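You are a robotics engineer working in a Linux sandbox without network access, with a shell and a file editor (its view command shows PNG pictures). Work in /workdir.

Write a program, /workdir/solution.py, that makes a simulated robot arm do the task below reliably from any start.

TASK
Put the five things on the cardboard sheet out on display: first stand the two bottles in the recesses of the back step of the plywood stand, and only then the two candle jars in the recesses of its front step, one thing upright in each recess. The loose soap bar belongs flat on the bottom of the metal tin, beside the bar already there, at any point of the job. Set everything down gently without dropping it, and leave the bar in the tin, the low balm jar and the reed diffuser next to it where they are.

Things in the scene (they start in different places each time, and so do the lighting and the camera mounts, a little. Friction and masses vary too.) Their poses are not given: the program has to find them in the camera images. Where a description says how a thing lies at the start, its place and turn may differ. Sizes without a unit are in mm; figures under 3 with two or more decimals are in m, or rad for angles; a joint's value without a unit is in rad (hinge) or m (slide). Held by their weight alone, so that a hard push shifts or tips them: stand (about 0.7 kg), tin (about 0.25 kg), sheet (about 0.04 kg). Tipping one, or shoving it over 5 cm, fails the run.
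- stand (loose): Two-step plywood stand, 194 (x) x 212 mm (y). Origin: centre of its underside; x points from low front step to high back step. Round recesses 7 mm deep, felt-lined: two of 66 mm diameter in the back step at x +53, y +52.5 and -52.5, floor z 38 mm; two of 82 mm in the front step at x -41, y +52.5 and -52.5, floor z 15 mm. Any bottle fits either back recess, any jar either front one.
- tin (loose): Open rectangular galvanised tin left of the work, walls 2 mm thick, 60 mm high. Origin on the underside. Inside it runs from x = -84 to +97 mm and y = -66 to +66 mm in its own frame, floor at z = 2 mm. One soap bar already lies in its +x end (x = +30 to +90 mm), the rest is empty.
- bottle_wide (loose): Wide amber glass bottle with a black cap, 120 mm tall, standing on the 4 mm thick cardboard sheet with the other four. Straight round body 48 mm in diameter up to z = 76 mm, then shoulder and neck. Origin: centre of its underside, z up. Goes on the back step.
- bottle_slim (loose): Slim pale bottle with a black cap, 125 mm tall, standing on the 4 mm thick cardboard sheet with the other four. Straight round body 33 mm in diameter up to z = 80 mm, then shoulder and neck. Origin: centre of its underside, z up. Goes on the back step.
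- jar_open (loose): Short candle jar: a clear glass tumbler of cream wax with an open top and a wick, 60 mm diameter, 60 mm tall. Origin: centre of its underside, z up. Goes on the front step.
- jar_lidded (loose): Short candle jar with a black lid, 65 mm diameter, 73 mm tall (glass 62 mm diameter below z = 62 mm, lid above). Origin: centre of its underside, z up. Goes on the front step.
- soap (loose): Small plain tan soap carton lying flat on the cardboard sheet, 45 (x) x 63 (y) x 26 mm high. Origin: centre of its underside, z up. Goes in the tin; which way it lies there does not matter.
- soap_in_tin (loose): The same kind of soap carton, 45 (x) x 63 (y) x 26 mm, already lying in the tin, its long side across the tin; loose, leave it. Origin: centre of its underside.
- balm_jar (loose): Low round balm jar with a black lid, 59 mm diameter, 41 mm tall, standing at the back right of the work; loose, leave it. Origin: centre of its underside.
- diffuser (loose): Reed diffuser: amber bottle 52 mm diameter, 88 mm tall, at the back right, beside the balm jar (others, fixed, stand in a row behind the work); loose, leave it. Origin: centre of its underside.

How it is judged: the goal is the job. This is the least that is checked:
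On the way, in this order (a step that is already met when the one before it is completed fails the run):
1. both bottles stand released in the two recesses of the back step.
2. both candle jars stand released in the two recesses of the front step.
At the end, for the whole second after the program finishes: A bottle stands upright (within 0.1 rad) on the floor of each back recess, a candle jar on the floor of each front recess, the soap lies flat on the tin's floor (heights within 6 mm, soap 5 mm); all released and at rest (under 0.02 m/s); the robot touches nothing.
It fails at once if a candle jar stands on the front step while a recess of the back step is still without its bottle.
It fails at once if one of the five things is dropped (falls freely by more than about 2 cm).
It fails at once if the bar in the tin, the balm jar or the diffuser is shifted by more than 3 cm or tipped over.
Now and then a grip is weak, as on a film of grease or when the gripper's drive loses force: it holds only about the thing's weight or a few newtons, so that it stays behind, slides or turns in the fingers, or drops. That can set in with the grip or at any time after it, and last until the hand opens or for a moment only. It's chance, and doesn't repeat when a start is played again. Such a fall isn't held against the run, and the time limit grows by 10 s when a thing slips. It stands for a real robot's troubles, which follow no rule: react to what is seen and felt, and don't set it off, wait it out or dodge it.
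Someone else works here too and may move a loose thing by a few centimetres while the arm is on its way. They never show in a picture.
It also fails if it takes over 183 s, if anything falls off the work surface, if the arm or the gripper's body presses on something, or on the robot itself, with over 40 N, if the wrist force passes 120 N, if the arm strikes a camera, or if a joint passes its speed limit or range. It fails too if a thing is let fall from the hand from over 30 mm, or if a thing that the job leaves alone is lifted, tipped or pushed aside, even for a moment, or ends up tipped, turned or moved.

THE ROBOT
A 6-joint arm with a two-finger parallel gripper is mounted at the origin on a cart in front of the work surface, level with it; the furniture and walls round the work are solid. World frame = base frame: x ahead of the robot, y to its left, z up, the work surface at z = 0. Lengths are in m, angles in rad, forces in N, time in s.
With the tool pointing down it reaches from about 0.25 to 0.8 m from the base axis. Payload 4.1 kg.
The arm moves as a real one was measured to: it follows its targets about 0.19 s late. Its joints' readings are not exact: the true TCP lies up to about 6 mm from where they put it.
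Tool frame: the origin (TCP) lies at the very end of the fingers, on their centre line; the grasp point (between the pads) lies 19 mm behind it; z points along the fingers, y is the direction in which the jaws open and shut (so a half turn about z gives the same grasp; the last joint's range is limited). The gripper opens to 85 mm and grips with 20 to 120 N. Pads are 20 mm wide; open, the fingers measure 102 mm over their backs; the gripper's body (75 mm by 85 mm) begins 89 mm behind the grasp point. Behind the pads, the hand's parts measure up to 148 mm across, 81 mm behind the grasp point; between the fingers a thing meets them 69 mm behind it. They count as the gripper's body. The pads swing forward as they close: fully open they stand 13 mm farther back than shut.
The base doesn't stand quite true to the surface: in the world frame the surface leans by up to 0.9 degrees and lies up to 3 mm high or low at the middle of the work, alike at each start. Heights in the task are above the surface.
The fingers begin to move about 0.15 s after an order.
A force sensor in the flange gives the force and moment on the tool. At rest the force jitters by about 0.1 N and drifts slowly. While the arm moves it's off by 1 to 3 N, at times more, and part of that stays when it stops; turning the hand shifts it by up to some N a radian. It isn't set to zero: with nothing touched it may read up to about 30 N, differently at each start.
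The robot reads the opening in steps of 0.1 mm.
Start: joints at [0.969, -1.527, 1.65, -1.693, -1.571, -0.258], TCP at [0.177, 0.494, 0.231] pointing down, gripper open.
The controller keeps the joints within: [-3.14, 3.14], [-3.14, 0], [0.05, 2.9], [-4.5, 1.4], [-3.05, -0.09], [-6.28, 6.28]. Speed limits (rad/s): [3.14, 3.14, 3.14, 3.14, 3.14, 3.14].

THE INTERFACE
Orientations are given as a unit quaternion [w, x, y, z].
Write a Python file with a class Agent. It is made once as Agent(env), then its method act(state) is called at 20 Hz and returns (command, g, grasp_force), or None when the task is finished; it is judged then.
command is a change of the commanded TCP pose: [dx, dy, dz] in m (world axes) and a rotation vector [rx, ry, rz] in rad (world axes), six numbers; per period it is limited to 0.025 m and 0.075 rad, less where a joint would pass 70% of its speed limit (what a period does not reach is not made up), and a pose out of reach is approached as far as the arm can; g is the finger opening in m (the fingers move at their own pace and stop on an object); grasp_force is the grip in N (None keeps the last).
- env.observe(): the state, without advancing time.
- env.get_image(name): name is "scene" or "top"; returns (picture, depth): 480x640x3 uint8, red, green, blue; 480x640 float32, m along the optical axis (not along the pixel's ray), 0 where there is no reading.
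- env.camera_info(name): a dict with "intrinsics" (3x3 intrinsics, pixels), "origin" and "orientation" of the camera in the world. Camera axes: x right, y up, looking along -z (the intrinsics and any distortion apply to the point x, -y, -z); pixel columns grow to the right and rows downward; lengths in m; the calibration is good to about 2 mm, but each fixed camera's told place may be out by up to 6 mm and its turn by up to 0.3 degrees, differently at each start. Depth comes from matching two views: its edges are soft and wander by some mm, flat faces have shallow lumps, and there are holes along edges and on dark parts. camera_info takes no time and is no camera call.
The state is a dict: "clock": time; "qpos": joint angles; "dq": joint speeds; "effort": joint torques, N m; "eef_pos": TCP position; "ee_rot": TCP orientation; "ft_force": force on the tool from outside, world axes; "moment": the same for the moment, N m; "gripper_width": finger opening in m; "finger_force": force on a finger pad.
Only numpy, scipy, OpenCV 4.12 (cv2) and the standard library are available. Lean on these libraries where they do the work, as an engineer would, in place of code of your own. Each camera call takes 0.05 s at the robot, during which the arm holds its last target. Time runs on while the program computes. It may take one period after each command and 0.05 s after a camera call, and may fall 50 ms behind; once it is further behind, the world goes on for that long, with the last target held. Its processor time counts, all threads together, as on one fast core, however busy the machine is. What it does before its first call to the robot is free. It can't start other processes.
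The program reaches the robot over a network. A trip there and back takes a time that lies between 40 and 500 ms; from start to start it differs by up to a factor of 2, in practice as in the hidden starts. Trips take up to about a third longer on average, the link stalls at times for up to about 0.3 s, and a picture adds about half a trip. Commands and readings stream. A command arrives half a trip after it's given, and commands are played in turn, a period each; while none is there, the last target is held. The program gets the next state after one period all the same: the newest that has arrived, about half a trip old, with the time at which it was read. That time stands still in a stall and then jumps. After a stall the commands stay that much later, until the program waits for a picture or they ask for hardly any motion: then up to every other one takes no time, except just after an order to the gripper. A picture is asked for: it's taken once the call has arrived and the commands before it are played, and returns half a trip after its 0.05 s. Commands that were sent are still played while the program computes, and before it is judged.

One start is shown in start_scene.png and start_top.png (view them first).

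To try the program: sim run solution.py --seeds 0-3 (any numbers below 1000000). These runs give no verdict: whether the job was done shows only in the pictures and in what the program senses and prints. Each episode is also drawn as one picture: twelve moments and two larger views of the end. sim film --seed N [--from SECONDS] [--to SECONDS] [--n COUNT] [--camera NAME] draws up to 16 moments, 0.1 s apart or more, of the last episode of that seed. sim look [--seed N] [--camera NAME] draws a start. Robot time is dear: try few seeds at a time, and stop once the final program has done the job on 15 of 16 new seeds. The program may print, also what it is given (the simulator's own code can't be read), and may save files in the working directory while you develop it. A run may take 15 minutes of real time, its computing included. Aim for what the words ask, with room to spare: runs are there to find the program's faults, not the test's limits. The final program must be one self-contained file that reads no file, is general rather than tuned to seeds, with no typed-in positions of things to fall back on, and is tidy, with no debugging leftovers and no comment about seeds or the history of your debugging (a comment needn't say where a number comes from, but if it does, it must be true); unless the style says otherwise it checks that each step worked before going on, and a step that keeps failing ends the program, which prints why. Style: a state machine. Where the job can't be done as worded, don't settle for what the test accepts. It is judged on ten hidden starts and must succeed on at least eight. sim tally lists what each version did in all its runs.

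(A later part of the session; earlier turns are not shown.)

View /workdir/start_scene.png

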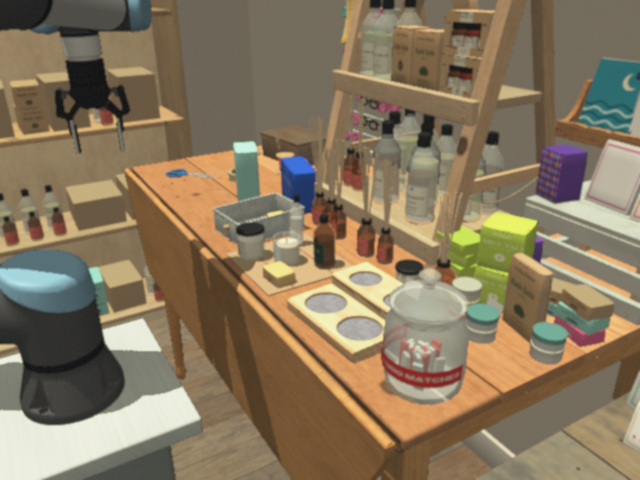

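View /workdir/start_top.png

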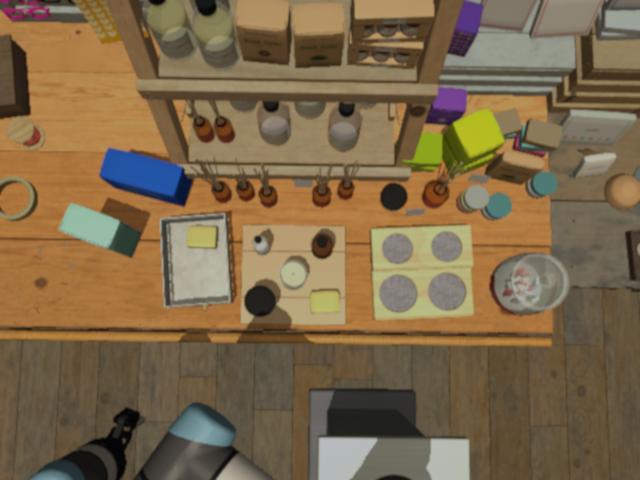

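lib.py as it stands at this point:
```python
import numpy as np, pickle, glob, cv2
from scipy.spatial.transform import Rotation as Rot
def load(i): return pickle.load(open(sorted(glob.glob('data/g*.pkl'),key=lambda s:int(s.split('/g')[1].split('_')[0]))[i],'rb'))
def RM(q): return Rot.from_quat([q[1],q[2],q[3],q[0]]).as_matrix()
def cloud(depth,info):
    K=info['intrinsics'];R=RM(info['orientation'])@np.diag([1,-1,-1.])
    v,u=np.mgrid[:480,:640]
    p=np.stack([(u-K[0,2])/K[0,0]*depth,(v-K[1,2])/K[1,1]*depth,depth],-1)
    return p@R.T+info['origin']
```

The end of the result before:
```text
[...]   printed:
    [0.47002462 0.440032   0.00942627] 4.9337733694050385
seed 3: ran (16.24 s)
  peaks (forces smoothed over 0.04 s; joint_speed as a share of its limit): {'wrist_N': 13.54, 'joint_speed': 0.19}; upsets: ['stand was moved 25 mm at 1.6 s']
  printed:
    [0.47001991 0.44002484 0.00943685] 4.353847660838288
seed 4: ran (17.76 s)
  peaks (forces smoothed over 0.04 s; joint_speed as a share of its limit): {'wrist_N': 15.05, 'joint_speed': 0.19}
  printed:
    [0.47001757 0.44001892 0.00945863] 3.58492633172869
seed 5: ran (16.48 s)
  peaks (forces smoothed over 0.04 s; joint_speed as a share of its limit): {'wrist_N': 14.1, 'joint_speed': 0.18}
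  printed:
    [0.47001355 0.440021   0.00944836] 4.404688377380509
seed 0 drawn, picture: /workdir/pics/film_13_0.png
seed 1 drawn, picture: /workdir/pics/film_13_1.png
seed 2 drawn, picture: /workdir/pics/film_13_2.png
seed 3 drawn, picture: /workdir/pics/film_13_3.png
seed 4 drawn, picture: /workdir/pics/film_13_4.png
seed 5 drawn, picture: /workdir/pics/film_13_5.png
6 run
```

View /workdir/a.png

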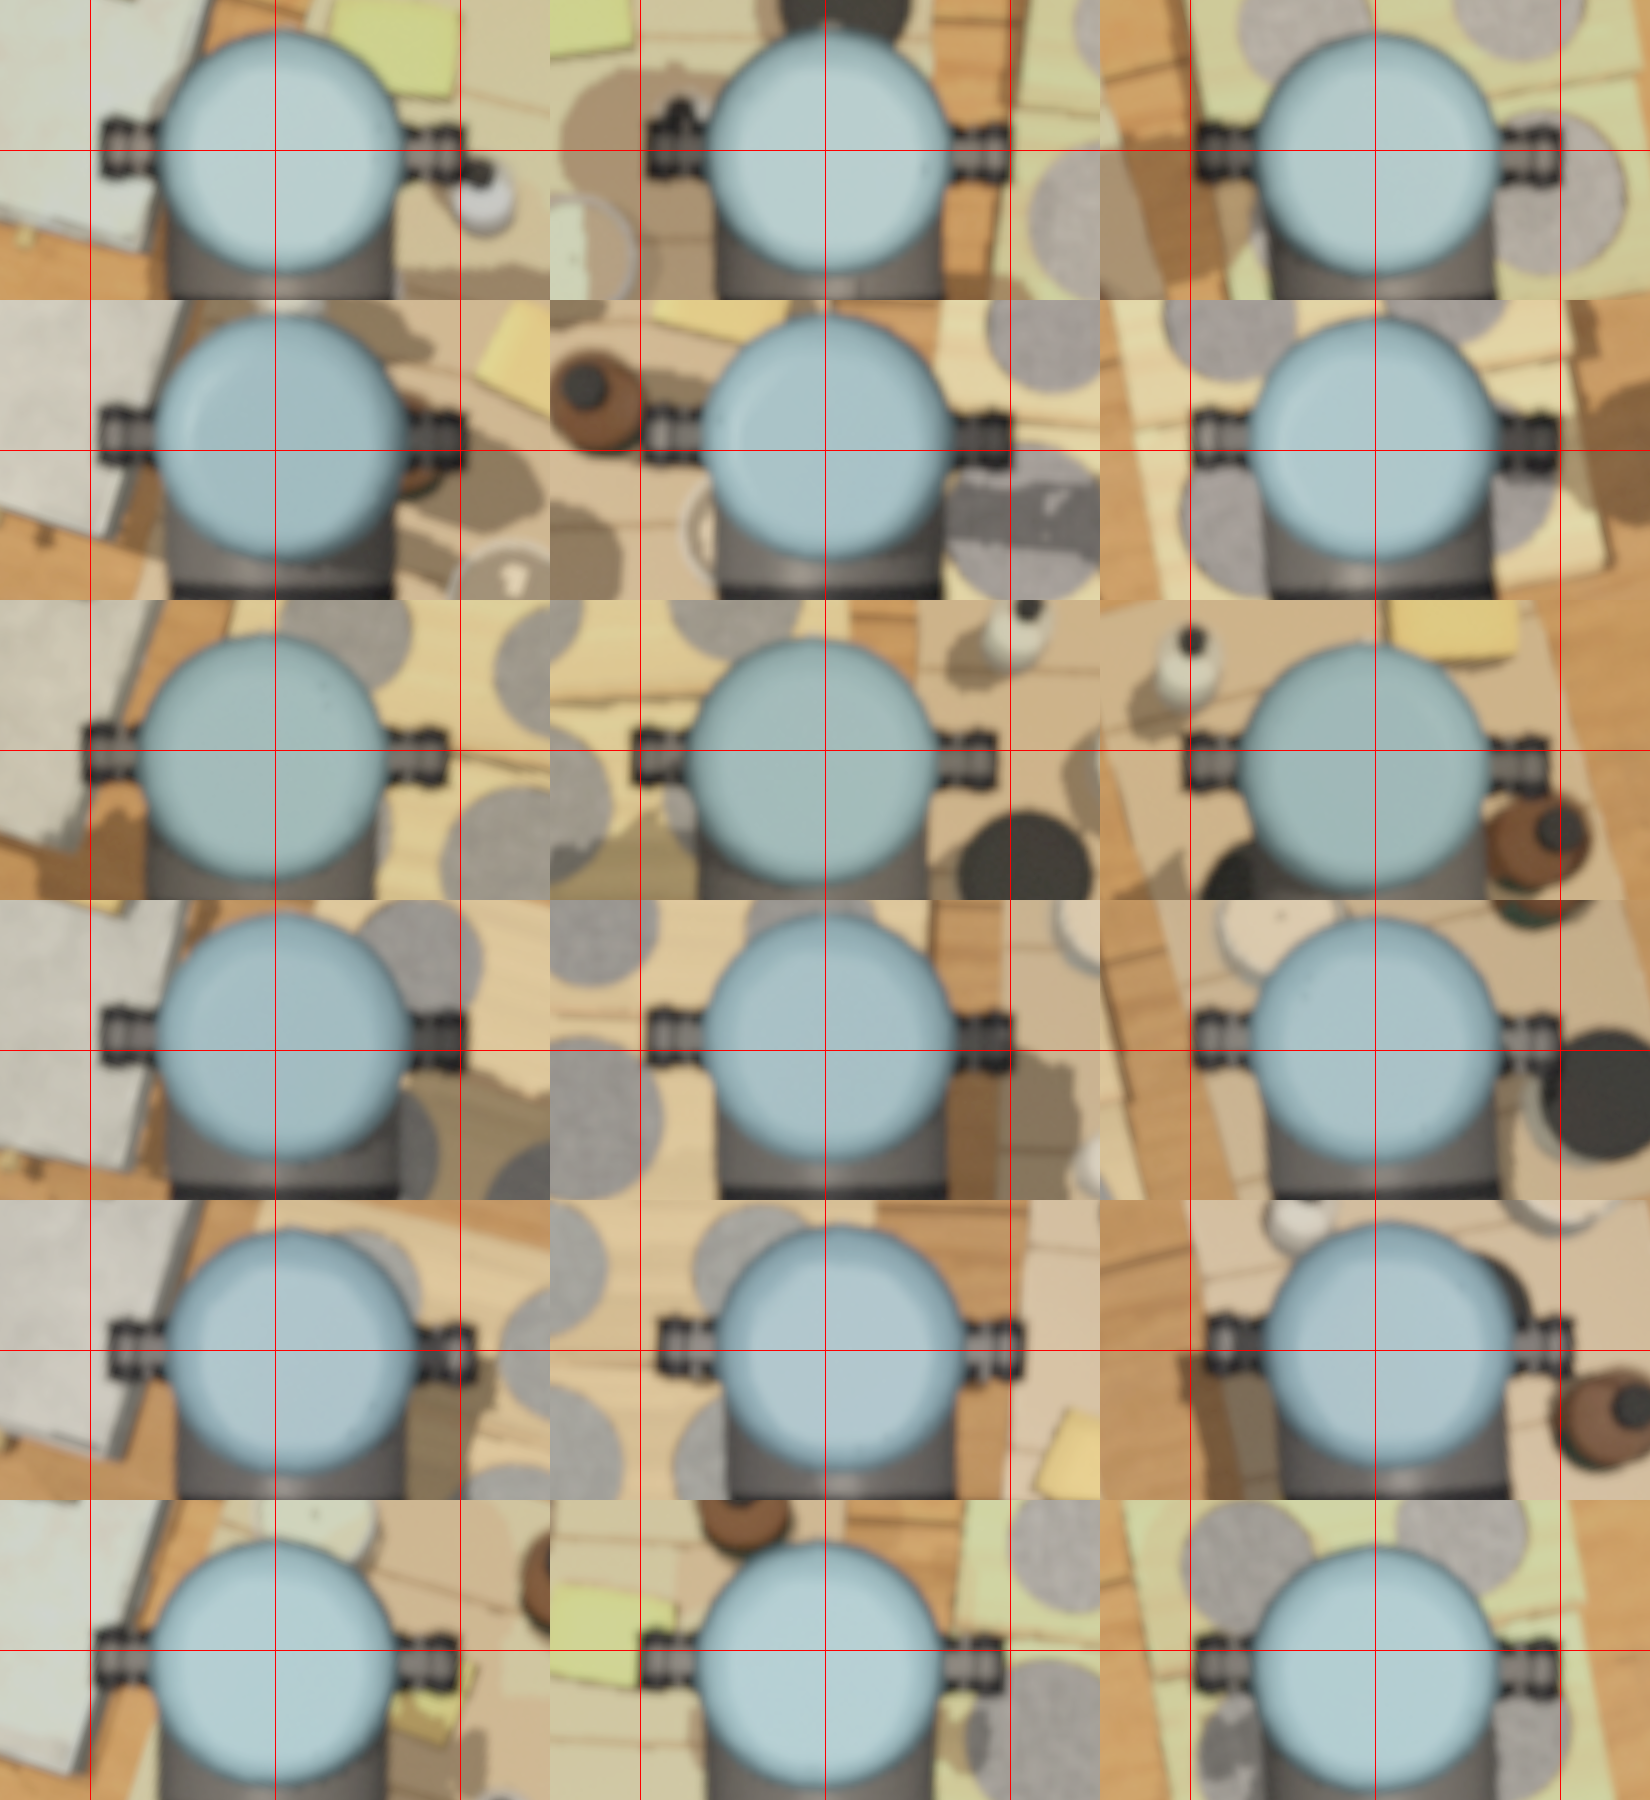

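```bash
cd /workdir; cat > v6.py <<'E'
from lib import *
np.set_printoptions(precision=1,suppress=True,linewidth=200)
def plane(dp,info):
    P=cloud(cv2.medianBlur(dp,3),info)[dp>0]
    P=P[(P[:,0]>.38)&(P[:,0]<.68)&(P[:,1]>-.35)&(P[:,1]<.7)&(abs(P[:,2])<.025)]
    A=np.c_[P[:,0]-.5,P[:,1]-.15,np.ones(len(P))];k=np.ones(len(P),bool)
    for t in (.01,.006,.004,.003,.002,.002,.002,.002):
        w=np.linalg.lstsq(A[k],P[k,2],rcond=None)[0];r=P[:,2]-A@w;k=(r<t)&(r>-2*t)
    return w
ims=[]
for f in sorted(glob.glob('data/exp2_*')):
    log,shots,t=pickle.load(open(f,'rb'));r=[]
    w=plane(shots[0]['top'][1],shots[0]['top_info'])
    P=cloud(cv2.medianBlur(shots[0]['top'][1],5),shots[0]['top_info']);res=P[...,2]-(w[0]*(P[...,0]-.5)+w[1]*(P[...,1]-.15)+w[2])
    ims.append(cv2.applyColorMap((np.clip(res/.016+.5,0,1)*255).astype(np.uint8),cv2.COLORMAP_TURBO)[150:350])
    k=(abs(P[...,0]-.47)<.02)&(abs(P[...,1]-.44)<.02)
    print(f,w*1e3,'tinfloor',np.median(res[k])*1e3,'plane at touch',(w@[-.03,.29,1])*1e3)
    for s in shots[1:4]:
        info=s['top_info'];K=info['intrinsics'];R=RM(info['orientation'])@np.diag([1,-1,-1.])
        Rh=RM(s['st']['ee_rot']);im,dp=s['top'];im=im.astype(np.float32)
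        L=(cloud(dp,info)-s['st']['eef_pos'])@Rh
        k=(np.hypot(L[...,0],L[...,1])<.02)&(L[...,2]<-.3)&(dp>0)
        h=np.median(L[k,2])
        def samp(P,img):
            c=(P@Rh.T+s['st']['eef_pos']-info['origin'])@R@K.T;uv=(c[...,:2]/c[...,2:]).astype(np.float32)
            return cv2.remap(img,uv,None,cv2.INTER_LINEAR)
        g=np.mgrid[-.06:.06:.0005,-.06:.06:.0005]
        a=samp(np.stack([g[0],g[1],0*g[0]-.35],-1),im)
        b=((a[...,2]-a[...,0])/a.sum(-1)>.04)
        n,lab=cv2.connectedComponents(b.astype(np.uint8));b=lab==lab[120,120]
        cap=np.array([g[0][b].mean(),g[1][b].mean()])
        pts=[(x,sg*.073,0,sg) for x in np.linspace(-.009,.009,12) for sg in(-1,1)]+[(sx*.0125,sg*y,sx,0) for y in np.linspace(.056,.07,6) for sg in(-1,1) for sx in(-1,1)]
        pts=np.array(pts);o=np.mgrid[-.012:.012:.00025,-.012:.012:.00025].reshape(2,-1).T
        lg=np.log(im.sum(-1)+30)
        f_=lambda e:samp(np.concatenate([o[:,None]+pts[:,:2]+e*pts[:,2:],np.full((len(o),len(pts),1),-.085)],-1),lg)
        sc=(f_(.0015)-f_(-.0015)).mean(1);kn=o[sc.argmax()]
        print('   cap h',round(h*1e3,1),'cap',cap*1e3,'r',round(np.sqrt(b.sum()/np.pi)*.5,1),'cap@knuckle',cap*1e3*1.33,'knuckle',kn*1e3,round(sc.max(),2), ' touch pred',round((w@[-.03,.29,1]+h)*1e3,1))
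cv2.imwrite('a.png',np.vstack([np.hstack(ims[i:i+2]) for i in(0,2,4)]))
# bottle profiles from the scene camera
out=[]
for i,cs in ((1,[(0.43,-.1),(.55,.06),(.435,.04),(.5,-.02)]),(3,[(.43,.315),(.45,.185),(.505,.255),(.565,.33)]),(2,[(.43,-.01),(.55,-.01),(.43,-.13),(.55,-.13)])):
    d=load(i);info=d['scene_info'];K=info['intrinsics'];R=RM(info['orientation'])@np.diag([1,-1,-1.]);r=[]
    for c in cs:
        c=np.array([*c,0.005]);v=c-info['origin'];s_=np.array([v[1],-v[0],0]);s_/=np.linalg.norm(s_)
        g=np.mgrid[.15:-.02:-.0004,-.07:.07:.0004]
        P=c+g[0][...,None]*[0,0,1]+g[1][...,None]*s_
        q=(P-info['origin'])@R@K.T
        a=cv2.remap(d['scene'][0][0][...,::-1].copy(),(q[...,:2]/q[...,2:]).astype(np.float32),None,cv2.INTER_CUBIC)
        for z in range(0,150,20): cv2.line(a,(0,int((150-z)*2.5)),(15,int((150-z)*2.5)),(0,0,255))
        r.append(a)
    out.append(np.hstack(r))
cv2.imwrite('b.png',np.vstack(out))
E
python3 v6.py
```

View /workdir/a.png

View /workdir/b.png

```text
data/exp2_367406.pkl [-8.7  6.2 -3.5] tinfloor 1.2134318215277924 plane at touch -1.440382214282726
   cap h -357.5 cap [-1.6  1.6] r 37.2 cap@knuckle [-2.1  2.1] knuckle [-0.5  3.2] 0.64  touch pred -359.0
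   cap h -357.1 cap [-1.1  0.8] r 37.4 cap@knuckle [-1.4  1.1] knuckle [-0.5  1.5] 0.65  touch pred -358.5
   cap h -357.4 cap [-2.3  0.4] r 37.2 cap@knuckle [-3.   0.5] knuckle [-2.   1.5] 0.66  touch pred -358.8
data/exp2_377085.pkl [-7.   9.6  6.7] tinfloor 1.9517940271459788 plane at touch 9.657402462280519
   cap h -366.5 cap [3.2 1.9] r 38.3 cap@knuckle [4.3 2.5] knuckle [4.8 2.8] 0.64  touch pred -356.9
   cap h -366.6 cap [2.8 0.7] r 37.8 cap@knuckle [3.8 1. ] knuckle [5. 1.] 0.5  touch pred -356.9
   cap h -365.7 cap [ 2.4 -0.4] r 37.9 cap@knuckle [ 3.2 -0.5] knuckle [3.2 0. ] 0.67  touch pred -356.0
data/exp2_390601.pkl [-10.3  11.   -1.3] tinfloor 3.480081503087803 plane at touch 2.1717826975868793
   cap h -359.4 cap [-3.1 -3.8] r 37.3 cap@knuckle [-4.1 -5.1] knuckle [-2.  -4.2] 0.72  touch pred -357.2
   cap h -360.2 cap [-4.4 -4.3] r 37.3 cap@knuckle [-5.8 -5.7] knuckle [-3.2 -4.2] 0.75  touch pred -358.1
   cap h -360.6 cap [-6.1 -3.5] r 37.3 cap@knuckle [-8.2 -4.7] knuckle [-5.5 -3.8] 0.66  touch pred -358.4
data/exp2_390858.pkl [-8.7  6.8  4.2] tinfloor 3.5109421041522673 plane at touch 6.4228413706799765
   cap h -364.1 cap [3.  2.6] r 38.2 cap@knuckle [3.9 3.4] knuckle [4.2 3.2] 0.75  touch pred -357.7
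   cap h -363.7 cap [3.  1.2] r 38.0 cap@knuckle [3.9 1.6] knuckle [3.8 1.7] 0.65  touch pred -357.2
   cap h -364.1 cap [1.9 0. ] r 37.8 cap@knuckle [2.6 0. ] knuckle [3.5 0.8] 0.42  touch pred -357.7
data/exp2_392298.pkl [-11.2   2.8   3.2] tinfloor 0.7054991574324196 plane at touch 4.361447820535631
   cap h -363.9 cap [-1.4  5.1] r 38.1 cap@knuckle [-1.9  6.8] knuckle [-1.  7.] 0.64  touch pred -359.5
   cap h -364.6 cap [-0.3  4.3] r 38.0 cap@knuckle [-0.5  5.7] knuckle [0.5 6.2] 0.66  touch pred -360.2
   cap h -363.8 cap [0.8 4.3] r 38.2 cap@knuckle [1.  5.7] knuckle [1.5 5.8] 0.59  touch pred -359.5
data/exp2_392765.pkl [-11.1   7.5  -2.5] tinfloor 1.2410687121663 plane at touch -0.01993682850266916
   cap h -358.3 cap [-4.8 -0.4] r 37.4 cap@knuckle [-6.3 -0.6] knuckle [-4.2  0.5] 0.7  touch pred -358.4
   cap h -358.2 cap [-5.2 -2. ] r 37.5 cap@knuckle [-6.9 -2.6] knuckle [-4.5 -1.5] 0.7  touch pred -358.2
   cap h -358.2 cap [-6.4 -0.2] r 37.7 cap@knuckle [-8.6 -0.3] knuckle [-6.8  0.8] 0.7  touch pred -358.2
```

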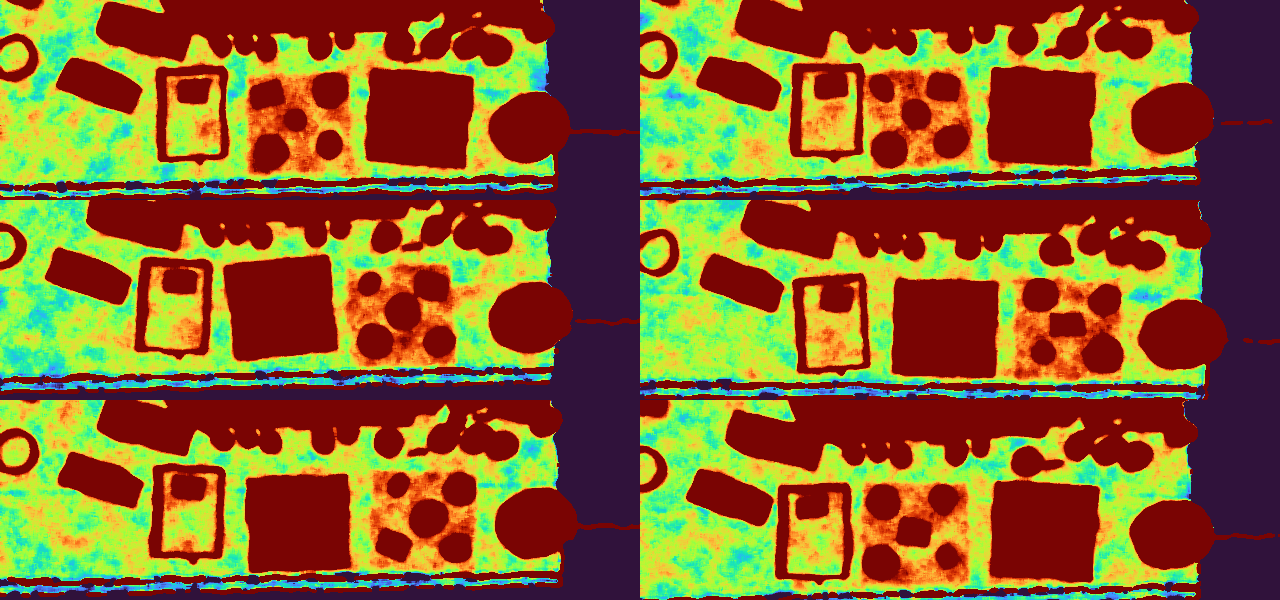

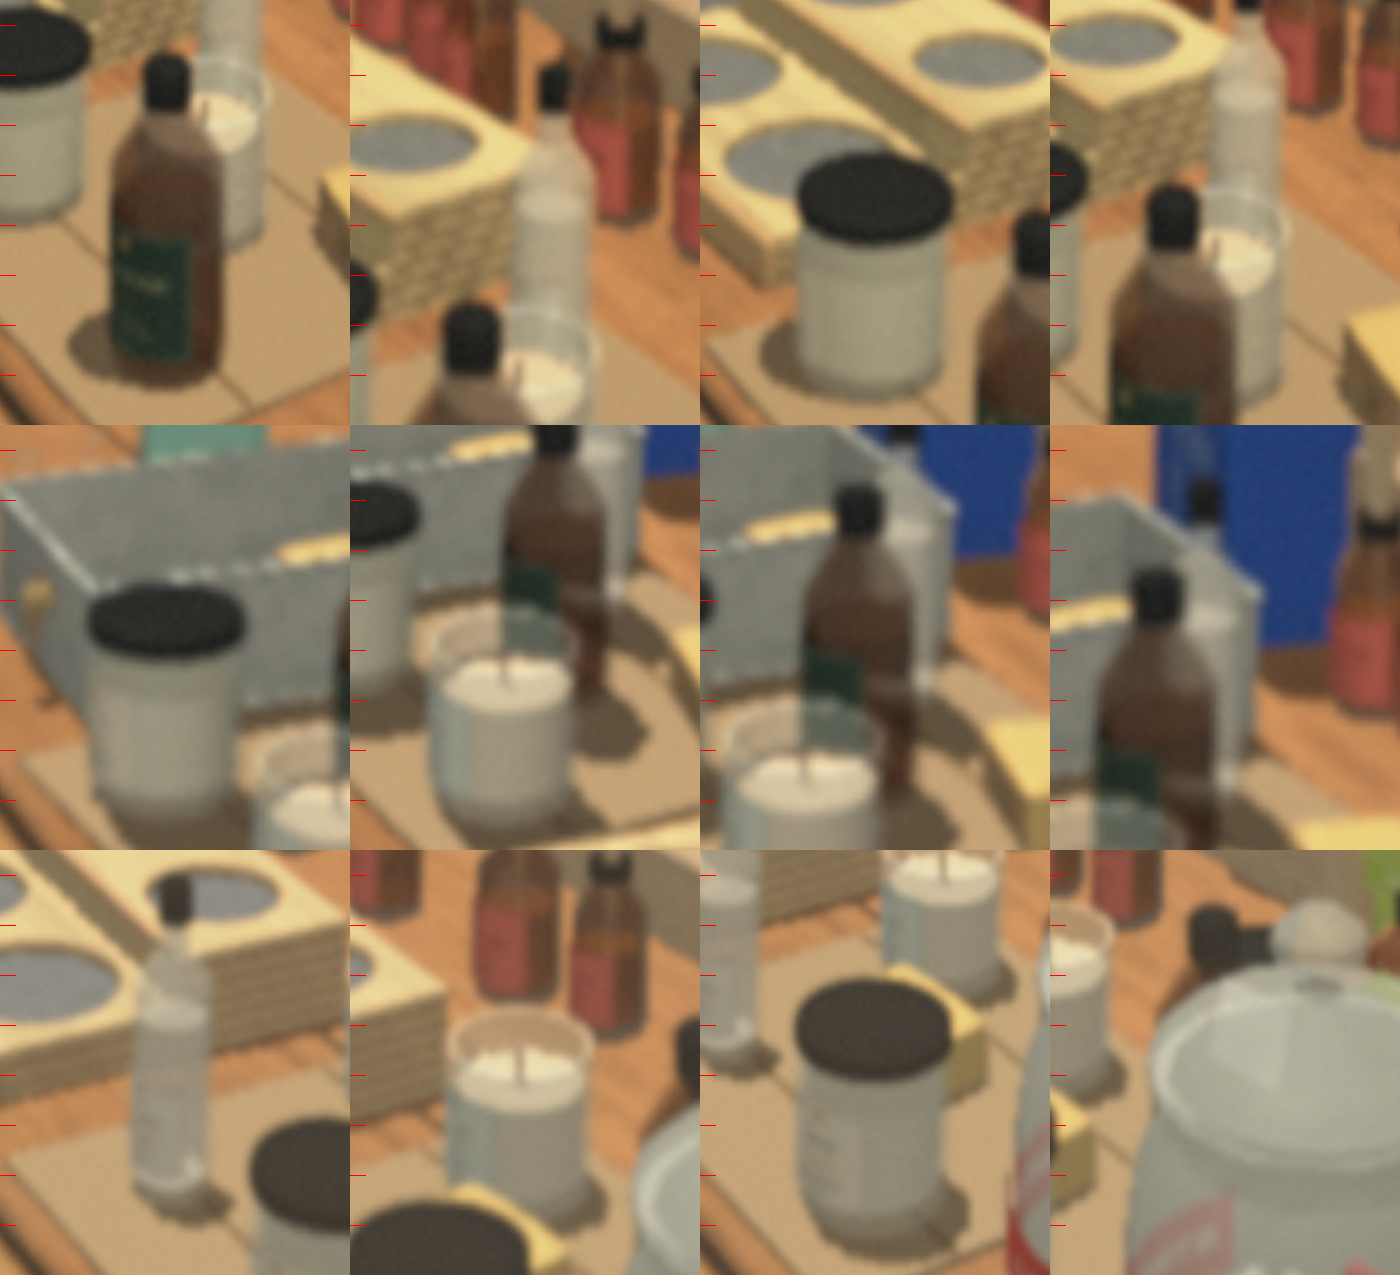

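```bash
cd /workdir; cat > v7.py <<'E'
from lib import *
log,shots=pickle.load(open('data/exp1.pkl','rb'));r=[]
for s in (shots[4],shots[5]):
    info=s['top_info'];K=info['intrinsics'];R=RM(info['orientation'])@np.diag([1,-1,-1.])
    Rh=RM(s['st']['ee_rot']);g=np.mgrid[.02:-.22:-.0004,-.1:.1:.0004]
    P=np.stack([0*g[0],g[1],g[0]],-1)@Rh.T+s['st']['eef_pos']+[.004,-.002,0]
    c=(P-info['origin'])@R@K.T;uv=(c[...,:2]/c[...,2:]).astype(np.float32)
    a=cv2.remap(s['top'][0][...,::-1].copy(),uv,None,cv2.INTER_CUBIC);a=(255*(a/255.)**.6).astype(np.uint8)
    for k in range(0,600,50): cv2.line(a,(0,k),(600,k),(0,0,255));cv2.line(a,(k,0),(k,600),(0,0,255))
    r.append(a)
d=load(2);o=[]
for c,sl in (('top',np.s_[150:350,120:580]),('scene',np.s_[170:370,120:580])):
    a,b=[cv2.medianBlur(d[c][k][1],3) for k in(0,1)]
    df=np.where((a>0)&(b>0),b-a,0)
    o.append(cv2.applyColorMap((np.clip(df/.04+.5,0,1)*255).astype(np.uint8),cv2.COLORMAP_TURBO)[sl])
cv2.imwrite('a.png',np.vstack([np.hstack(r),cv2.resize(np.hstack(o),(1000,217),interpolation=0)]))
P=cloud(cv2.medianBlur(d['top'][0][1],3),d['top_info']);np.set_printoptions(linewidth=250)
print(((P[280:283,150:170,2]-.007)*1e3).astype(int));print(((P[280:283,220:238,2]-.007)*1e3).astype(int))
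print(((P[297:312,396:411,2]-.004)*1e3).clip(-1).astype(int))
print(((P[246,382:420,2]-.004)*1e3).clip(-1).astype(int))
E
python3 v7.py
```

View /workdir/a.png

```text
[[ 0  0  0  0  1  6 10 23 35 43 44 40 28 21 16  7  3  2  3  3]
 [ 0  0 -1  0  1  5  8 22 35 43 43 38 32 21 16  5  3  1  2  2]
 [ 0  1 -1 -1 -1  5  8 21 38 47 47 42 32 21 16  7  3  2  1  2]]
[[ 5  7 18 31 33 32 17  8  1  0  0 -2  0 -3 -3 -4 -2  0]
 [ 5  6 18 33 35 33 17  6  1  0  0  0  0  0 -3 -3 -1 -1]
 [ 4  5 13 37 37 32 16  7  3  0  0  0  0  0  0  0  0  0]]
[[  67   79   81   81   92   97   97  103  113  115  115  113  107  107 1340]
 [  67   77   81   91   94   97  103  113  116  122  122  122  120  120  120]
 [  67   77   88   92   97   98  105  116  121  126  126  128  123  121  112]
 [  73   80   89   91   96  100  107  119  123  127 1340 1340  130  127  113]
 [  73   81   90   92   97  101  106  119  123 1340 1340 1340 1340  123  111]
 [  73   83   91   91   96   99  104  112  119  126 1340 1340  128  120  110]
 [  71   83   90   91   96   97  101  107  113  118  125  125  123  119  110]
 [  66   80   85   91   92   95   97  105  107  113  116  116  116  111  101]
 [  64   77   82   90   91   92   94   99  102  105  105  109  105  101   90]
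 [  59   66   77   82   89   91   92   93   97   99   98   98   97   91   86]
 [  49   61   70   79   82   89   90   93   95   95   95   93   90   87   86]
 [  42   50   60   70   79   82   85   89   90   90   89   89   87   87 1340]
 [  28   39   48   59   70   75   81   84   84   84   83   84   87 1340 1340]
 [  17   28   38   48   52   63   65   72   73   72   67   67   74   74   30]
 [  11   16   25   32   38   47   52   54   54   52   46   41   34   23   17]]
[ 4 13 17 33 45 51 52 52 51 47 47 46 46 46 46 46 47 46 46 46 46 46 46 46 47 47 48 48 47 48 50 52 52 52 48 18  9  3]
```

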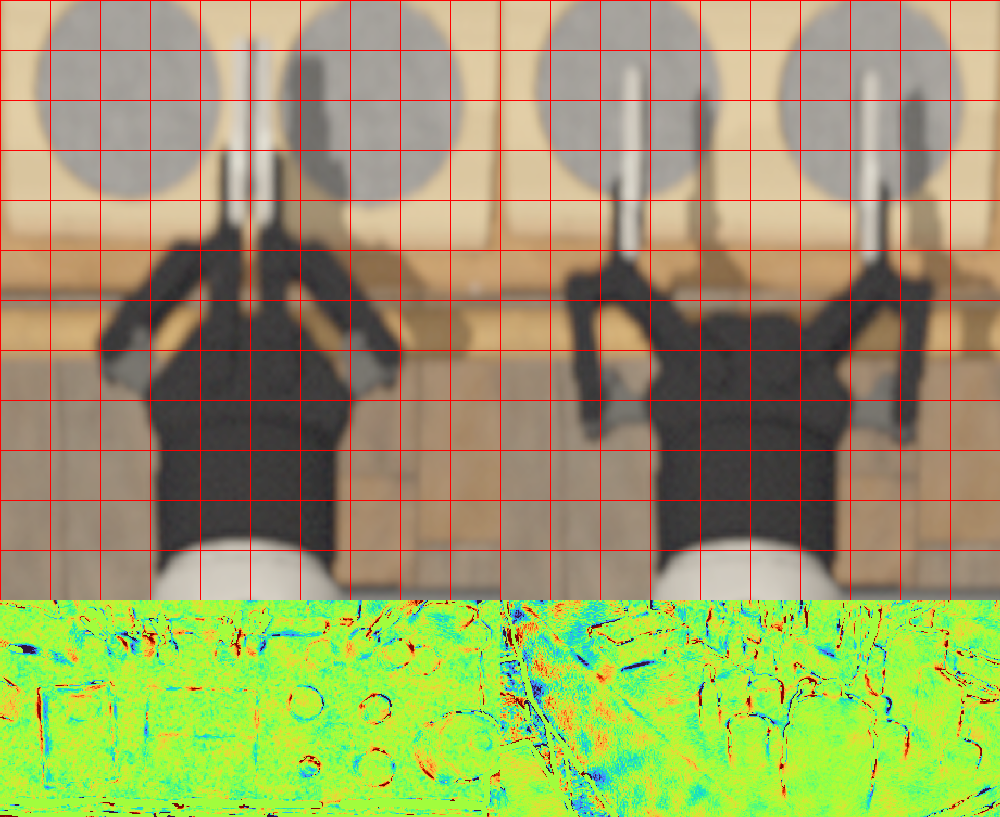

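```bash
cd /workdir; cat > p1.py <<'E'
"""Put two bottles and two candle jars on the plywood stand and a soap bar in the tin.

The program is a state machine (class Agent). Things are located by comparing models of
their shapes with the depth pictures, and then to the millimetre by their colour edges.
Poses are 4x4 matrices in the work frame: the top camera's idea of the world, levelled so
that the work surface is z = 0. Lengths are in m, angles in rad, forces in N.
"""
import itertools
from collections import Counter, deque
from dataclasses import dataclass
from enum import Enum, auto

import cv2
import numpy as np
from scipy import ndimage
from scipy.spatial.transform import Rotation

PERIOD = 0.05
X_AXIS, Y_AXIS, UP = np.eye(3)

# The strip of table on which the job is laid out, and the part in which a stray is sought.
WORK_AREA = ((0.37, -0.19), (0.615, 0.55))
TABLE_AREA = ((0.36, -0.35), (0.72, 0.70))
SHEET = 0.004


# ---------------------------------------------------------------------------- geometry

def turn(rotvec):
    return Rotation.from_rotvec(rotvec).as_matrix()


def from_quaternion(wxyz):
    return Rotation.from_quat(wxyz, scalar_first=True).as_matrix()


def pose_of(rotation, position):
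    pose = np.eye(4)
    pose[:3, :3], pose[:3, 3] = rotation, position
    return pose


def apply(pose, points):
    return np.asarray(points) @ pose[:3, :3].T + pose[:3, 3]


def relative(pose, points):
    return (np.asarray(points) - pose[:3, 3]) @ pose[:3, :3]


def heading(vector):
    return np.arctan2(vector[1], vector[0])


def unit(vector):
    return vector / np.linalg.norm(vector)


def inside(points, area):
    return np.all((points[..., :2] >= area[0]) & (points[..., :2] <= area[1]), axis=-1)


def shifts(reach, step, z=(0.0,)):
    """A square grid of offsets about zero."""
    line = np.arange(-round(reach / step), round(reach / step) + 1) * step
    return np.array(list(itertools.product(line, line, z)))


def spaced(low, high, step):
    return np.linspace(low, high, int(np.ceil(abs(high - low) / step)) + 1)


def box(low, high, step=0.002):
    """Rows of (point, outward normal) on the faces of a box."""
    lines = [spaced(a, b, step) for a, b in zip(low, high)]
    faces = []
    for axis, (side, corner) in itertools.product(range(3), ((-1, low), (1, high))):
        ticks = lines[:axis] + [[corner[axis]]] + lines[axis + 1:]
        points = np.stack(np.meshgrid(*ticks), -1).reshape(-1, 3)
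        faces.append(np.hstack([points, np.tile(side * np.eye(3)[axis], (len(points), 1))]))
    return np.vstack(faces)


def lathe(profile, step=0.002):
    """Rows of (point, outward normal) on a round body; profile is (r, z) from the bottom up."""
    rings = []
    for (r0, z0), (r1, z1) in zip(profile, profile[1:]):
        length = np.hypot(r1 - r0, z1 - z0)
        for share in spaced(0, 1, step / length):
            r, z = r0 + share * (r1 - r0), z0 + share * (z1 - z0)
            angle = spaced(0, 2 * np.pi, step / max(r, step))[:-1]
            out = np.column_stack([np.cos(angle), np.sin(angle), 0 * angle])
            rings.append(np.hstack([r * out + z * UP, (out * (z1 - z0) - UP * (r1 - r0)) / length]))
    return np.vstack(rings)


def circle_edge(radius, near_z, far_z, centre=(0.0, 0.0)):
    """Rows of (x, y, normal x, normal y, near z, far z) along an edge seen from above.

    Where the normal faces the camera the edge shows at height near_z, elsewhere at far_z.
    """
    angle = spaced(0, 2 * np.pi, 0.005 / radius)[:-1]
    out = np.column_stack([np.cos(angle), np.sin(angle)])
    return np.hstack([centre + radius * out, out, np.tile([near_z, far_z], (len(out), 1))])


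def rectangle_edge(low, high, near_z, far_z):
    """The same as circle_edge for a rectangle."""
    rim = box((*low, 0), (*high, 0), 0.005)
    rim = rim[rim[:, 5] == 0]
    return np.hstack([rim[:, [0, 1, 3, 4]], np.tile([near_z, far_z], (len(rim), 1))])


# ------------------------------------------------------------------------------ models

class Body:
    """A rigid thing in the scene: its shape, and its pose when last seen."""

    def __init__(self, name, surface, edges, tolerance=0.010):
        self.name = name
        self.points = surface[:, :3]
        self.probes = np.random.default_rng(0).permutation(surface)[:1500]
        self.edges = np.vstack(edges)
        self.tolerance = tolerance
        self.pose = None

    @property
    def position(self):
        return self.pose[:3, 3]

    def covers(self, points, margin):
        """Which points lie within the margin of the body's bounding box."""
        local = relative(self.pose, points)
        return np.all((local > self.points.min(0) - margin)
                      & (local < self.points.max(0) + margin), axis=-1)


class Thing(Body):
    """A thing to be moved. Its origin is its middle, half its height above its underside."""

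    def __init__(self, name, kind, surface, edges, width, tips):
        self.height = surface[:, 2].max()
        super().__init__(name, surface - np.r_[self.height / 2 * UP, 0, 0, 0],
                         [edge - self.height / 2 * np.array([0, 0, 0, 0, 1, 1]) for edge in edges])
        self.kind = kind
        self.width = width      # between the jaws
        self.tips = tips        # height of the fingertips above its underside when gripped
        self.left_at = None     # where it was set down, in the frame of the stand or tin
        self.done = False

    @property
    def upright(self):
        return self.pose[2, 2] > np.cos(0.3)


@dataclass(frozen=True)
class Recess:
    kind: str
    centre: tuple
    radius: float
    floor: float


RECESS_DEPTH = 0.007
RECESSES = [Recess(kind, (x, y), radius, floor)
            for kind, x, radius, floor in (("bottle", 0.053, 0.033, 0.038),
                                           ("jar", -0.041, 0.041, 0.015))
            for y in (0.0525, -0.0525)]
TIN_INSIDE = (np.array([-0.084, -0.066]), np.array([0.097, 0.066]))
TIN_FLOOR = 0.002
TIN_BAR_END = ((0.030, -0.066), (0.090, 0.066))
SOAP_HALF = np.array([0.0225, 0.0315])


def make_stand():
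    steps = (((-0.097, -0.106), (0.009, 0.106), 0.022), ((0.009, -0.106), (0.097, 0.106), 0.045))
    front, back = (box((*low, 0), (*high, top)) for low, high, top in steps)
    surface = np.vstack([front[front[:, 3] < 1], back])
    for recess in RECESSES:
        sunk = np.linalg.norm(surface[:, :2] - recess.centre, axis=1) < recess.radius
        surface[sunk & (surface[:, 5] > 0), 2] = recess.floor
    edges = [circle_edge(r.radius, r.floor + RECESS_DEPTH, r.floor, r.centre) for r in RECESSES]
    return Body("stand", surface, edges)


def make_tin():
    low, high = TIN_INSIDE[0] - 0.002, TIN_INSIDE[1] + 0.002
    walls = [box((*a, 0), (*b, 0.060)) for a, b in (
        (low, (high[0], low[1] + 0.002)), (low, (low[0] + 0.002, high[1])),
        ((low[0], high[1] - 0.002), high), ((high[0] - 0.002, low[1]), high))]
    # The thin rim is smeared low in the depth picture, hence the wide tolerance.
    return Body("tin", np.vstack(walls), [rectangle_edge(low, high, 0.0, 0.060)], tolerance=0.035)


def make_soap(name):
    return Thing(name, "soap", box((*-SOAP_HALF, 0), (*SOAP_HALF, 0.026)),
                 [rectangle_edge(-SOAP_HALF, SOAP_HALF, 0.013, 0.026)], width=0.045, tips=0.006)


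def make_things():
    def round_thing(name, kind, profile, edges, width, tips):
        return Thing(name, kind, lathe(np.array(profile) / 1000),
                     [circle_edge(*np.array(edge) / 1000) for edge in edges], width, tips)

    return [
        round_thing("wide bottle", "bottle",
                    [(0, 0), (24, 0), (24, 76), (19, 90), (10, 100), (10, 120), (0, 120)],
                    [(24, 0, 76), (10, 101, 120)], width=0.048, tips=0.048),
        round_thing("slim bottle", "bottle",
                    [(0, 0), (16.5, 0), (16.5, 80), (13, 92), (7, 101), (7, 125), (0, 125)],
                    [(7, 108, 125)], width=0.033, tips=0.052),
        round_thing("lidded jar", "jar",
                    [(0, 0), (31, 0), (31, 62), (32.5, 62), (32.5, 73), (0, 73)],
                    [(32.5, 62, 73)], width=0.065, tips=0.038),
        round_thing("open jar", "jar",
                    [(0, 0), (30, 0), (30, 60), (28, 60), (28, 44), (0, 44)],
                    [(27, 44, 44)], width=0.060, tips=0.028),
        make_soap("soap"),
    ]


# ------------------------------------------------------------------------------ vision

class View:
    """One picture with its depth, placed in the work frame by the camera's correction."""

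    def __init__(self, env, name, correction):
        self.picture, depth = env.get_image(name)
        info = env.camera_info(name)
        self.depth = cv2.medianBlur(depth, 3)
        self.depth[self.depth == 0] = np.nan
        self.intrinsics = np.asarray(info["intrinsics"])
        self.told = pose_of(from_quaternion(info["orientation"]) * [1, -1, -1], info["origin"])
        self.correct(correction)

    def correct(self, correction):
        pose = correction @ self.told
        self.origin = pose[:3, 3]
        self.projection = pose[:3, :3] @ self.intrinsics.T

    def cloud(self):
        rows, columns = np.indices(self.depth.shape)
        rays = np.dstack([columns, rows, np.ones_like(rows)]) @ np.linalg.inv(self.projection)
        return self.origin + rays * self.depth[..., None]

    def project(self, points):
        """Pixels and depths of points."""
        scaled = ((points - self.origin) @ self.projection).astype(np.float32)
        return scaled[..., :2] / scaled[..., 2:], scaled[..., 2]

    def sample(self, image, points):
        """An image's values at a two-dimensional array of points."""
        return cv2.remap(image, self.project(points)[0], None, cv2.INTER_LINEAR)

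    def gap(self, points):
        """How far behind each point the seen surface lies (NaN without a reading)."""
        pixels, depth = self.project(points)
        return cv2.remap(self.depth, pixels, None, cv2.INTER_LINEAR) - depth

    def levelling(self):
        """The pose that takes the work surface, as this view shows it, to z = 0."""
        points = self.cloud()[::2, ::2]
        points = points[inside(points, TABLE_AREA) & (np.abs(points[..., 2]) < 0.025)]
        middle = np.r_[np.mean(WORK_AREA, axis=0), 0]
        terms = np.column_stack([(points - middle)[:, :2], np.ones(len(points))])
        bare = np.ones(len(points), bool)
        for limit in (0.010, 0.006, 0.004, 0.003, 0.002, 0.002, 0.002, 0.002):
            plane = np.linalg.lstsq(terms[bare], points[bare, 2], rcond=None)[0]
            above = points[:, 2] - terms @ plane
            bare = (above < limit) & (above > -2 * limit)
        rotation = turn([-plane[1], plane[0], 0])
        return pose_of(rotation, middle - rotation @ (middle + plane[2] * UP))


def agreement(view, body, rotation, positions):
    """How well the depth picture fits the body at each position: 1 at best, 0 if hidden.

    Faces turned to the camera must be seen where they are, and the camera must see past
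    the space just beside the outline.
    """
    points, normals = body.probes[:, :3] @ rotation.T, body.probes[:, 3:] @ rotation.T
    facing = normals @ unit(view.origin - positions.mean(0))
    faces = points[facing > 0.45][:120]
    beside = (points + 0.009 * normals)[np.abs(facing) < 0.35][:80]
    gap = view.gap(positions[:, None] + np.vstack([faces, beside]))
    miss = gap[:, :len(faces)] / body.tolerance
    seen = np.where(miss > 0, np.maximum(1 - miss ** 2, -1), np.maximum(1 - miss ** 2, 0))
    score = np.nan_to_num(seen, nan=0.5).mean(1)
    if len(beside):
        clear = np.nan_to_num(np.clip(gap[:, len(faces):] / 0.008, 0, 1), nan=0.5).mean(1)
        score *= 0.25 + 0.75 * clear
    return score


def best_fit(views, body, rotations, positions):
    """The best (score, pose) among all pairs of a rotation and a position."""
    scores = np.array([np.mean([agreement(view, body, rotation, positions) for view in views], 0)
                       for rotation in rotations])
    i, j = np.unravel_index(scores.argmax(), scores.shape)
    return scores[i, j], pose_of(rotations[i], positions[j])


def polish(views, body, pose, axes=(), free_height=False):
    """Improve a fit by shifting it, and turning it about the given axes, in shrinking steps."""
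    lever = np.linalg.norm(body.points, axis=1).max()
    for step in (0.004, 0.004, 0.002, 0.002, 0.001):
        offsets = shifts(step, step, (-step, 0, step) if free_height else (0,))
        turns = [np.zeros(3)] + [s * step / lever * axis for axis in axes for s in (-1, 1)]
        score, pose = best_fit(views, body, turn(turns) @ pose[:3, :3], pose[:3, 3] + offsets)
    return score, pose


def edge_contrast(view, colours, edges, pose, offsets):
    """The mean colour step across the unhidden edges, for each offset of the pose."""
    normals = np.column_stack([edges[:, 2:4], 0 * edges[:, 0]]) @ pose[:3, :3].T
    near = normals[:, :2] @ (view.origin - pose[:3, 3])[:2] > 0
    points = apply(pose, np.column_stack([edges[:, :2], np.where(near, edges[:, 4], edges[:, 5])]))
    hidden = view.gap(points[None])[0] < -0.030
    points = offsets[:, None] + points
    step = (view.sample(colours, points + 0.0017 * normals)
            - view.sample(colours, points - 0.0017 * normals))
    return (np.tanh(np.linalg.norm(step, axis=-1) / 40) * ~hidden).mean(1)


def snap_to_edges(view, edges, pose, reach=0.005, may_turn=False):
    """Shift (and turn) a pose until its edges lie on the picture's: (contrast, pose)."""
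    colours = cv2.cvtColor(view.picture.astype(np.float32) / 255, cv2.COLOR_RGB2Lab) * np.float32([1, 2, 2])
    lever = np.linalg.norm(edges[:, :2], axis=1).max()
    for span, step in ((reach, 0.001), (0.001, 0.00025)):
        offsets = shifts(span, step)
        angles = spaced(-span, span, step) / lever if may_turn else [0]
        poses = [pose_of(turn(angle * UP) @ pose[:3, :3], pose[:3, 3]) for angle in angles]
        contrast = np.array([edge_contrast(view, colours, edges, p, offsets) for p in poses])
        i, j = np.unravel_index(contrast.argmax(), contrast.shape)
        pose = pose_of(poses[i][:3, :3], pose[:3, 3] + offsets[j])
    return contrast[i, j], pose


class Terrain:
    """A height map of obstacles."""

    CORNER, CELL, SIZE = np.array([0.15, -0.55]), 0.0025, (320, 560)

    def __init__(self, *clouds):
        self.heights = np.zeros(self.SIZE, np.float32)
        for points in clouds:
            np.maximum.at(self.heights, self.cells(points), points[:, 2].astype(np.float32))
        self.grown = {}

    def cells(self, points):
        index = np.rint((points[..., :2] - self.CORNER) / self.CELL).astype(int)
        return tuple(np.moveaxis(np.clip(index, 0, np.array(self.SIZE) - 1), -1, 0))

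    def height(self, points, margin=0.0):
        """The highest obstacle within the margin of each point."""
        size = 2 * round(margin / self.CELL) + 1
        if size not in self.grown:
            disc = cv2.getStructuringElement(cv2.MORPH_ELLIPSE, (size, size))
            self.grown[size] = cv2.dilate(self.heights, disc)
        return self.grown[size][self.cells(points)]

    def headroom(self, points, margin):
        return (points[..., 2] - self.height(points, margin)).min(-1)

    def clearance(self, points):
        """The sideways room round points that all stay above the obstacles, up to 2 cm."""
        room = 0.0
        for margin in (0.0025, 0.005, 0.0075, 0.010, 0.015, 0.020):
            if self.headroom(points, margin) < 0.002:
                break
            room = margin
        return room


class Scene:
    """Where everything is, kept up to date from the two cameras."""

    FOUND = 0.45

    def __init__(self, env):
        self.env = env
        self.stand, self.tin, self.bar = make_stand(), make_tin(), make_soap("bar in the tin")
        self.things = make_things()
        self.corrections = {}
        self.furnishings = None     # what stood round the work at the start
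        self.clutter = None         # points of all that is seen now and has no model

    def look(self, name):
        view = View(self.env, name, self.corrections.get(name, np.eye(4)))
        if name not in self.corrections:
            self.corrections[name] = view.levelling()
            view.correct(self.corrections[name])
        return view

    def bodies(self):
        return [self.stand, self.tin, self.bar, *self.things]

    def terrain(self, without=None):
        return Terrain(self.clutter, *(apply(body.pose, body.points)
                                       for body in self.bodies() if body is not without))

    def survey(self):
        """Locate everything in an unobstructed top view. Returns what is missing, or None."""
        top = self.look("top")
        cloud = top.cloud()
        for holder in (self.stand, self.tin):
            if not self.find_holder(holder, top):
                return holder
        missing = self.find_things(top, cloud)
        if missing is None:
            self.map_clutter(top, cloud)
        return missing

    def find_holder(self, holder, top, *other_views):
        """Locate the stand or the tin: anywhere at first, later near where it was."""
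        views = [top, *other_views]
        if holder.pose is None:
            places = np.r_[np.mean(WORK_AREA, axis=0), 0] + shifts(0.37, 0.010)
            places = places[inside(places, np.add(WORK_AREA, [[0.06], [-0.06]]))]
            angles = spaced(-0.4, 0.4, 0.08)
        else:
            places = holder.position + shifts(0.056, 0.008)
            angles = heading(holder.pose[:, 0]) + spaced(-0.24, 0.24, 0.08)
        _, pose = best_fit(views, holder, turn(np.outer(angles, UP)), places)
        score, pose = polish(views, holder, pose, [UP])
        holder.score, holder.coarse = score, pose
        if score < (0.15 if other_views else 0.25):
            return False
        holder.pose = snap_to_edges(top, holder.edges, pose, may_turn=True)[1]
        return True

    def find_things(self, top, cloud):
        support = Terrain(apply(self.stand.pose, self.stand.points))
        spots = cloud[::2, ::2]
        if self.furnishings is None:
            spots = spots[inside(spots, WORK_AREA)]
        else:
            spots = spots[inside(spots, TABLE_AREA)]
            spots = spots[self.furnishings.height(spots, 0.005) < 0.012]
        ground = np.maximum(support.height(spots), SHEET)
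        spots = np.column_stack([spots[:, :2], ground, spots[:, 2] - ground])

        bar_end = inside(relative(self.tin.pose, spots[:, :3]), TIN_BAR_END)
        score, self.bar.pose = self.search(top, self.bar, spots[bar_end])
        self.bar.score, self.bar.coarse = score, self.bar.pose
        if score < self.FOUND:
            return self.bar
        fits, settled = {}, self.bar
        sought = list(self.things)
        while sought:
            spots = spots[~settled.covers(spots[:, :3] + spots[:, 3:] * UP, 0.004)]
            for thing in sought:
                if thing not in fits or settled.covers(fits[thing][1][:3, 3], 0.010):
                    fits[thing] = self.search(top, thing, spots)
            settled = max(sought, key=lambda thing: fits[thing][0])
            score, pose = fits[settled]
            settled.score, settled.coarse = score, pose
            if score < self.FOUND:
                return settled
            settled.pose = pose
            if settled.upright:
                settled.pose = snap_to_edges(top, settled.edges, pose, may_turn=settled.kind == "soap")[1]
            sought.remove(settled)
        return None

    def search(self, top, thing, spots):
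        """The best (score, pose) of a thing among spots of (x, y, ground, height above it)."""
        angles = spaced(0, np.pi, 0.2)[:-1] if thing.kind == "soap" else [0]
        rotations = turn(np.outer(angles, UP))
        tall = thing.height
        near = spots[(spots[:, 3] > 0.6 * tall) & (spots[:, 3] < tall + 0.015)]
        if not len(near):
            return 0.0, np.eye(4)
        _, pose = best_fit([top], thing, rotations, near[:, :3] + tall / 2 * UP)
        return polish([top], thing, pose, [UP] if thing.kind == "soap" else [])

    def map_clutter(self, top, cloud):
        known = np.zeros(top.depth.shape, np.uint8)
        for body in self.bodies():
            pixels = np.rint(top.project(apply(body.pose, body.points))[0]).astype(int)
            known[pixels[:, 1].clip(0, len(known) - 1), pixels[:, 0].clip(0, len(known[0]) - 1)] = 1
        unknown = cv2.dilate(known, np.ones((11, 11), np.uint8)) == 0
        self.clutter = cloud[unknown & (cloud[..., 2] > 0.012) & (cloud[..., 0] > TABLE_AREA[0][0])]
        if self.furnishings is None:
            self.furnishings = Terrain(self.clutter)

    def align_side_camera(self):
        """Shift the side camera until it shows the bodies where the top camera found them."""
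        side = self.look("scene")
        offsets = shifts(0.016, 0.001)
        scores = sum(agreement(side, body, body.pose[:3, :3], body.position + offsets)
                     for body in self.bodies())
        self.corrections["scene"][:3, 3] -= offsets[scores.argmax()]
        return offsets[scores.argmax()]
E
cat > t1.py <<'E'
import sys,time,pickle,glob
from p1 import *
import lib
np.set_printoptions(precision=1,suppress=True,linewidth=200)
class Env:
    def __init__(s,d,k): s.d=d;s.k=k
    def get_image(s,n): return s.d[n][s.k]
    def camera_info(s,n): return s.d[n+'_info']
def overlay(sc,top):
    a=cv2.resize(top.picture[200:345,140:500,::-1],None,fx=5,fy=5,interpolation=cv2.INTER_CUBIC)
    for b in sc.bodies():
        e=b.edges;n=np.c_[e[:,2:4],0*e[:,0]]@b.pose[:3,:3].T;near=n[:,:2]@(top.origin-b.position)[:2]>0
        for u,v in top.project(apply(b.pose,np.c_[e[:,:2],np.where(near,e[:,4],e[:,5])]))[0]:
            cv2.circle(a,(int((u-140+.5)*5),int((v-200+.5)*5)),1,(0,255,0),-1)
    return a
if __name__=='__main__':
  ims=[]
  for i in range(6):
    d=lib.load(i);res={}
    for k in range(4):
        sc=Scene(Env(d,k));t=time.process_time();m=sc.survey();t=time.process_time()-t
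        if m: print('missing',m.name,m.score);continue
        print(i,k,round(t,2),sc.align_side_camera()*1e3)
        for b in sc.bodies(): res.setdefault(b.name,[]).append((b.score,b.position[:2]*1e3,(b.coarse[:3,3]-b.position)[:2]*1e3,heading(b.pose[:,0])))
    for n,r in res.items(): print('  ',n,np.array([x[0] for x in r])*100,r[0][1],'sd',np.std([x[1] for x in r],0),'coarse',*[x[2] for x in r],np.degrees([x[3] for x in r]))
    ims.append(overlay(sc,sc.look('top')))
  cv2.imwrite('a.png',np.vstack(ims[:3]));cv2.imwrite('b.png',np.vstack(ims[3:]))
E
OMP_NUM_THREADS=1 OPENBLAS_NUM_THREADS=1 python3 t1.py
```

```text
missing slim bottle 0.18569963
missing bar in the tin 0.41191474
missing bar in the tin 0.40928355
missing bar in the tin 0.43620968
Traceback (most recent call last):
  File "/workdir/t1.py", line 26, in <module>
    ims.append(overlay(sc,sc.look('top')))
               ~~~~~~~^^^^^^^^^^^^^^^^^^^
  File "/workdir/t1.py", line 12, in overlay
    e=b.edges;n=np.c_[e[:,2:4],0*e[:,0]]@b.pose[:3,:3].T;near=n[:,:2]@(top.origin-b.position)[:2]>0
                                         ~~~~~~^^^^^^^
TypeError: 'NoneType' object is not subscriptable
```

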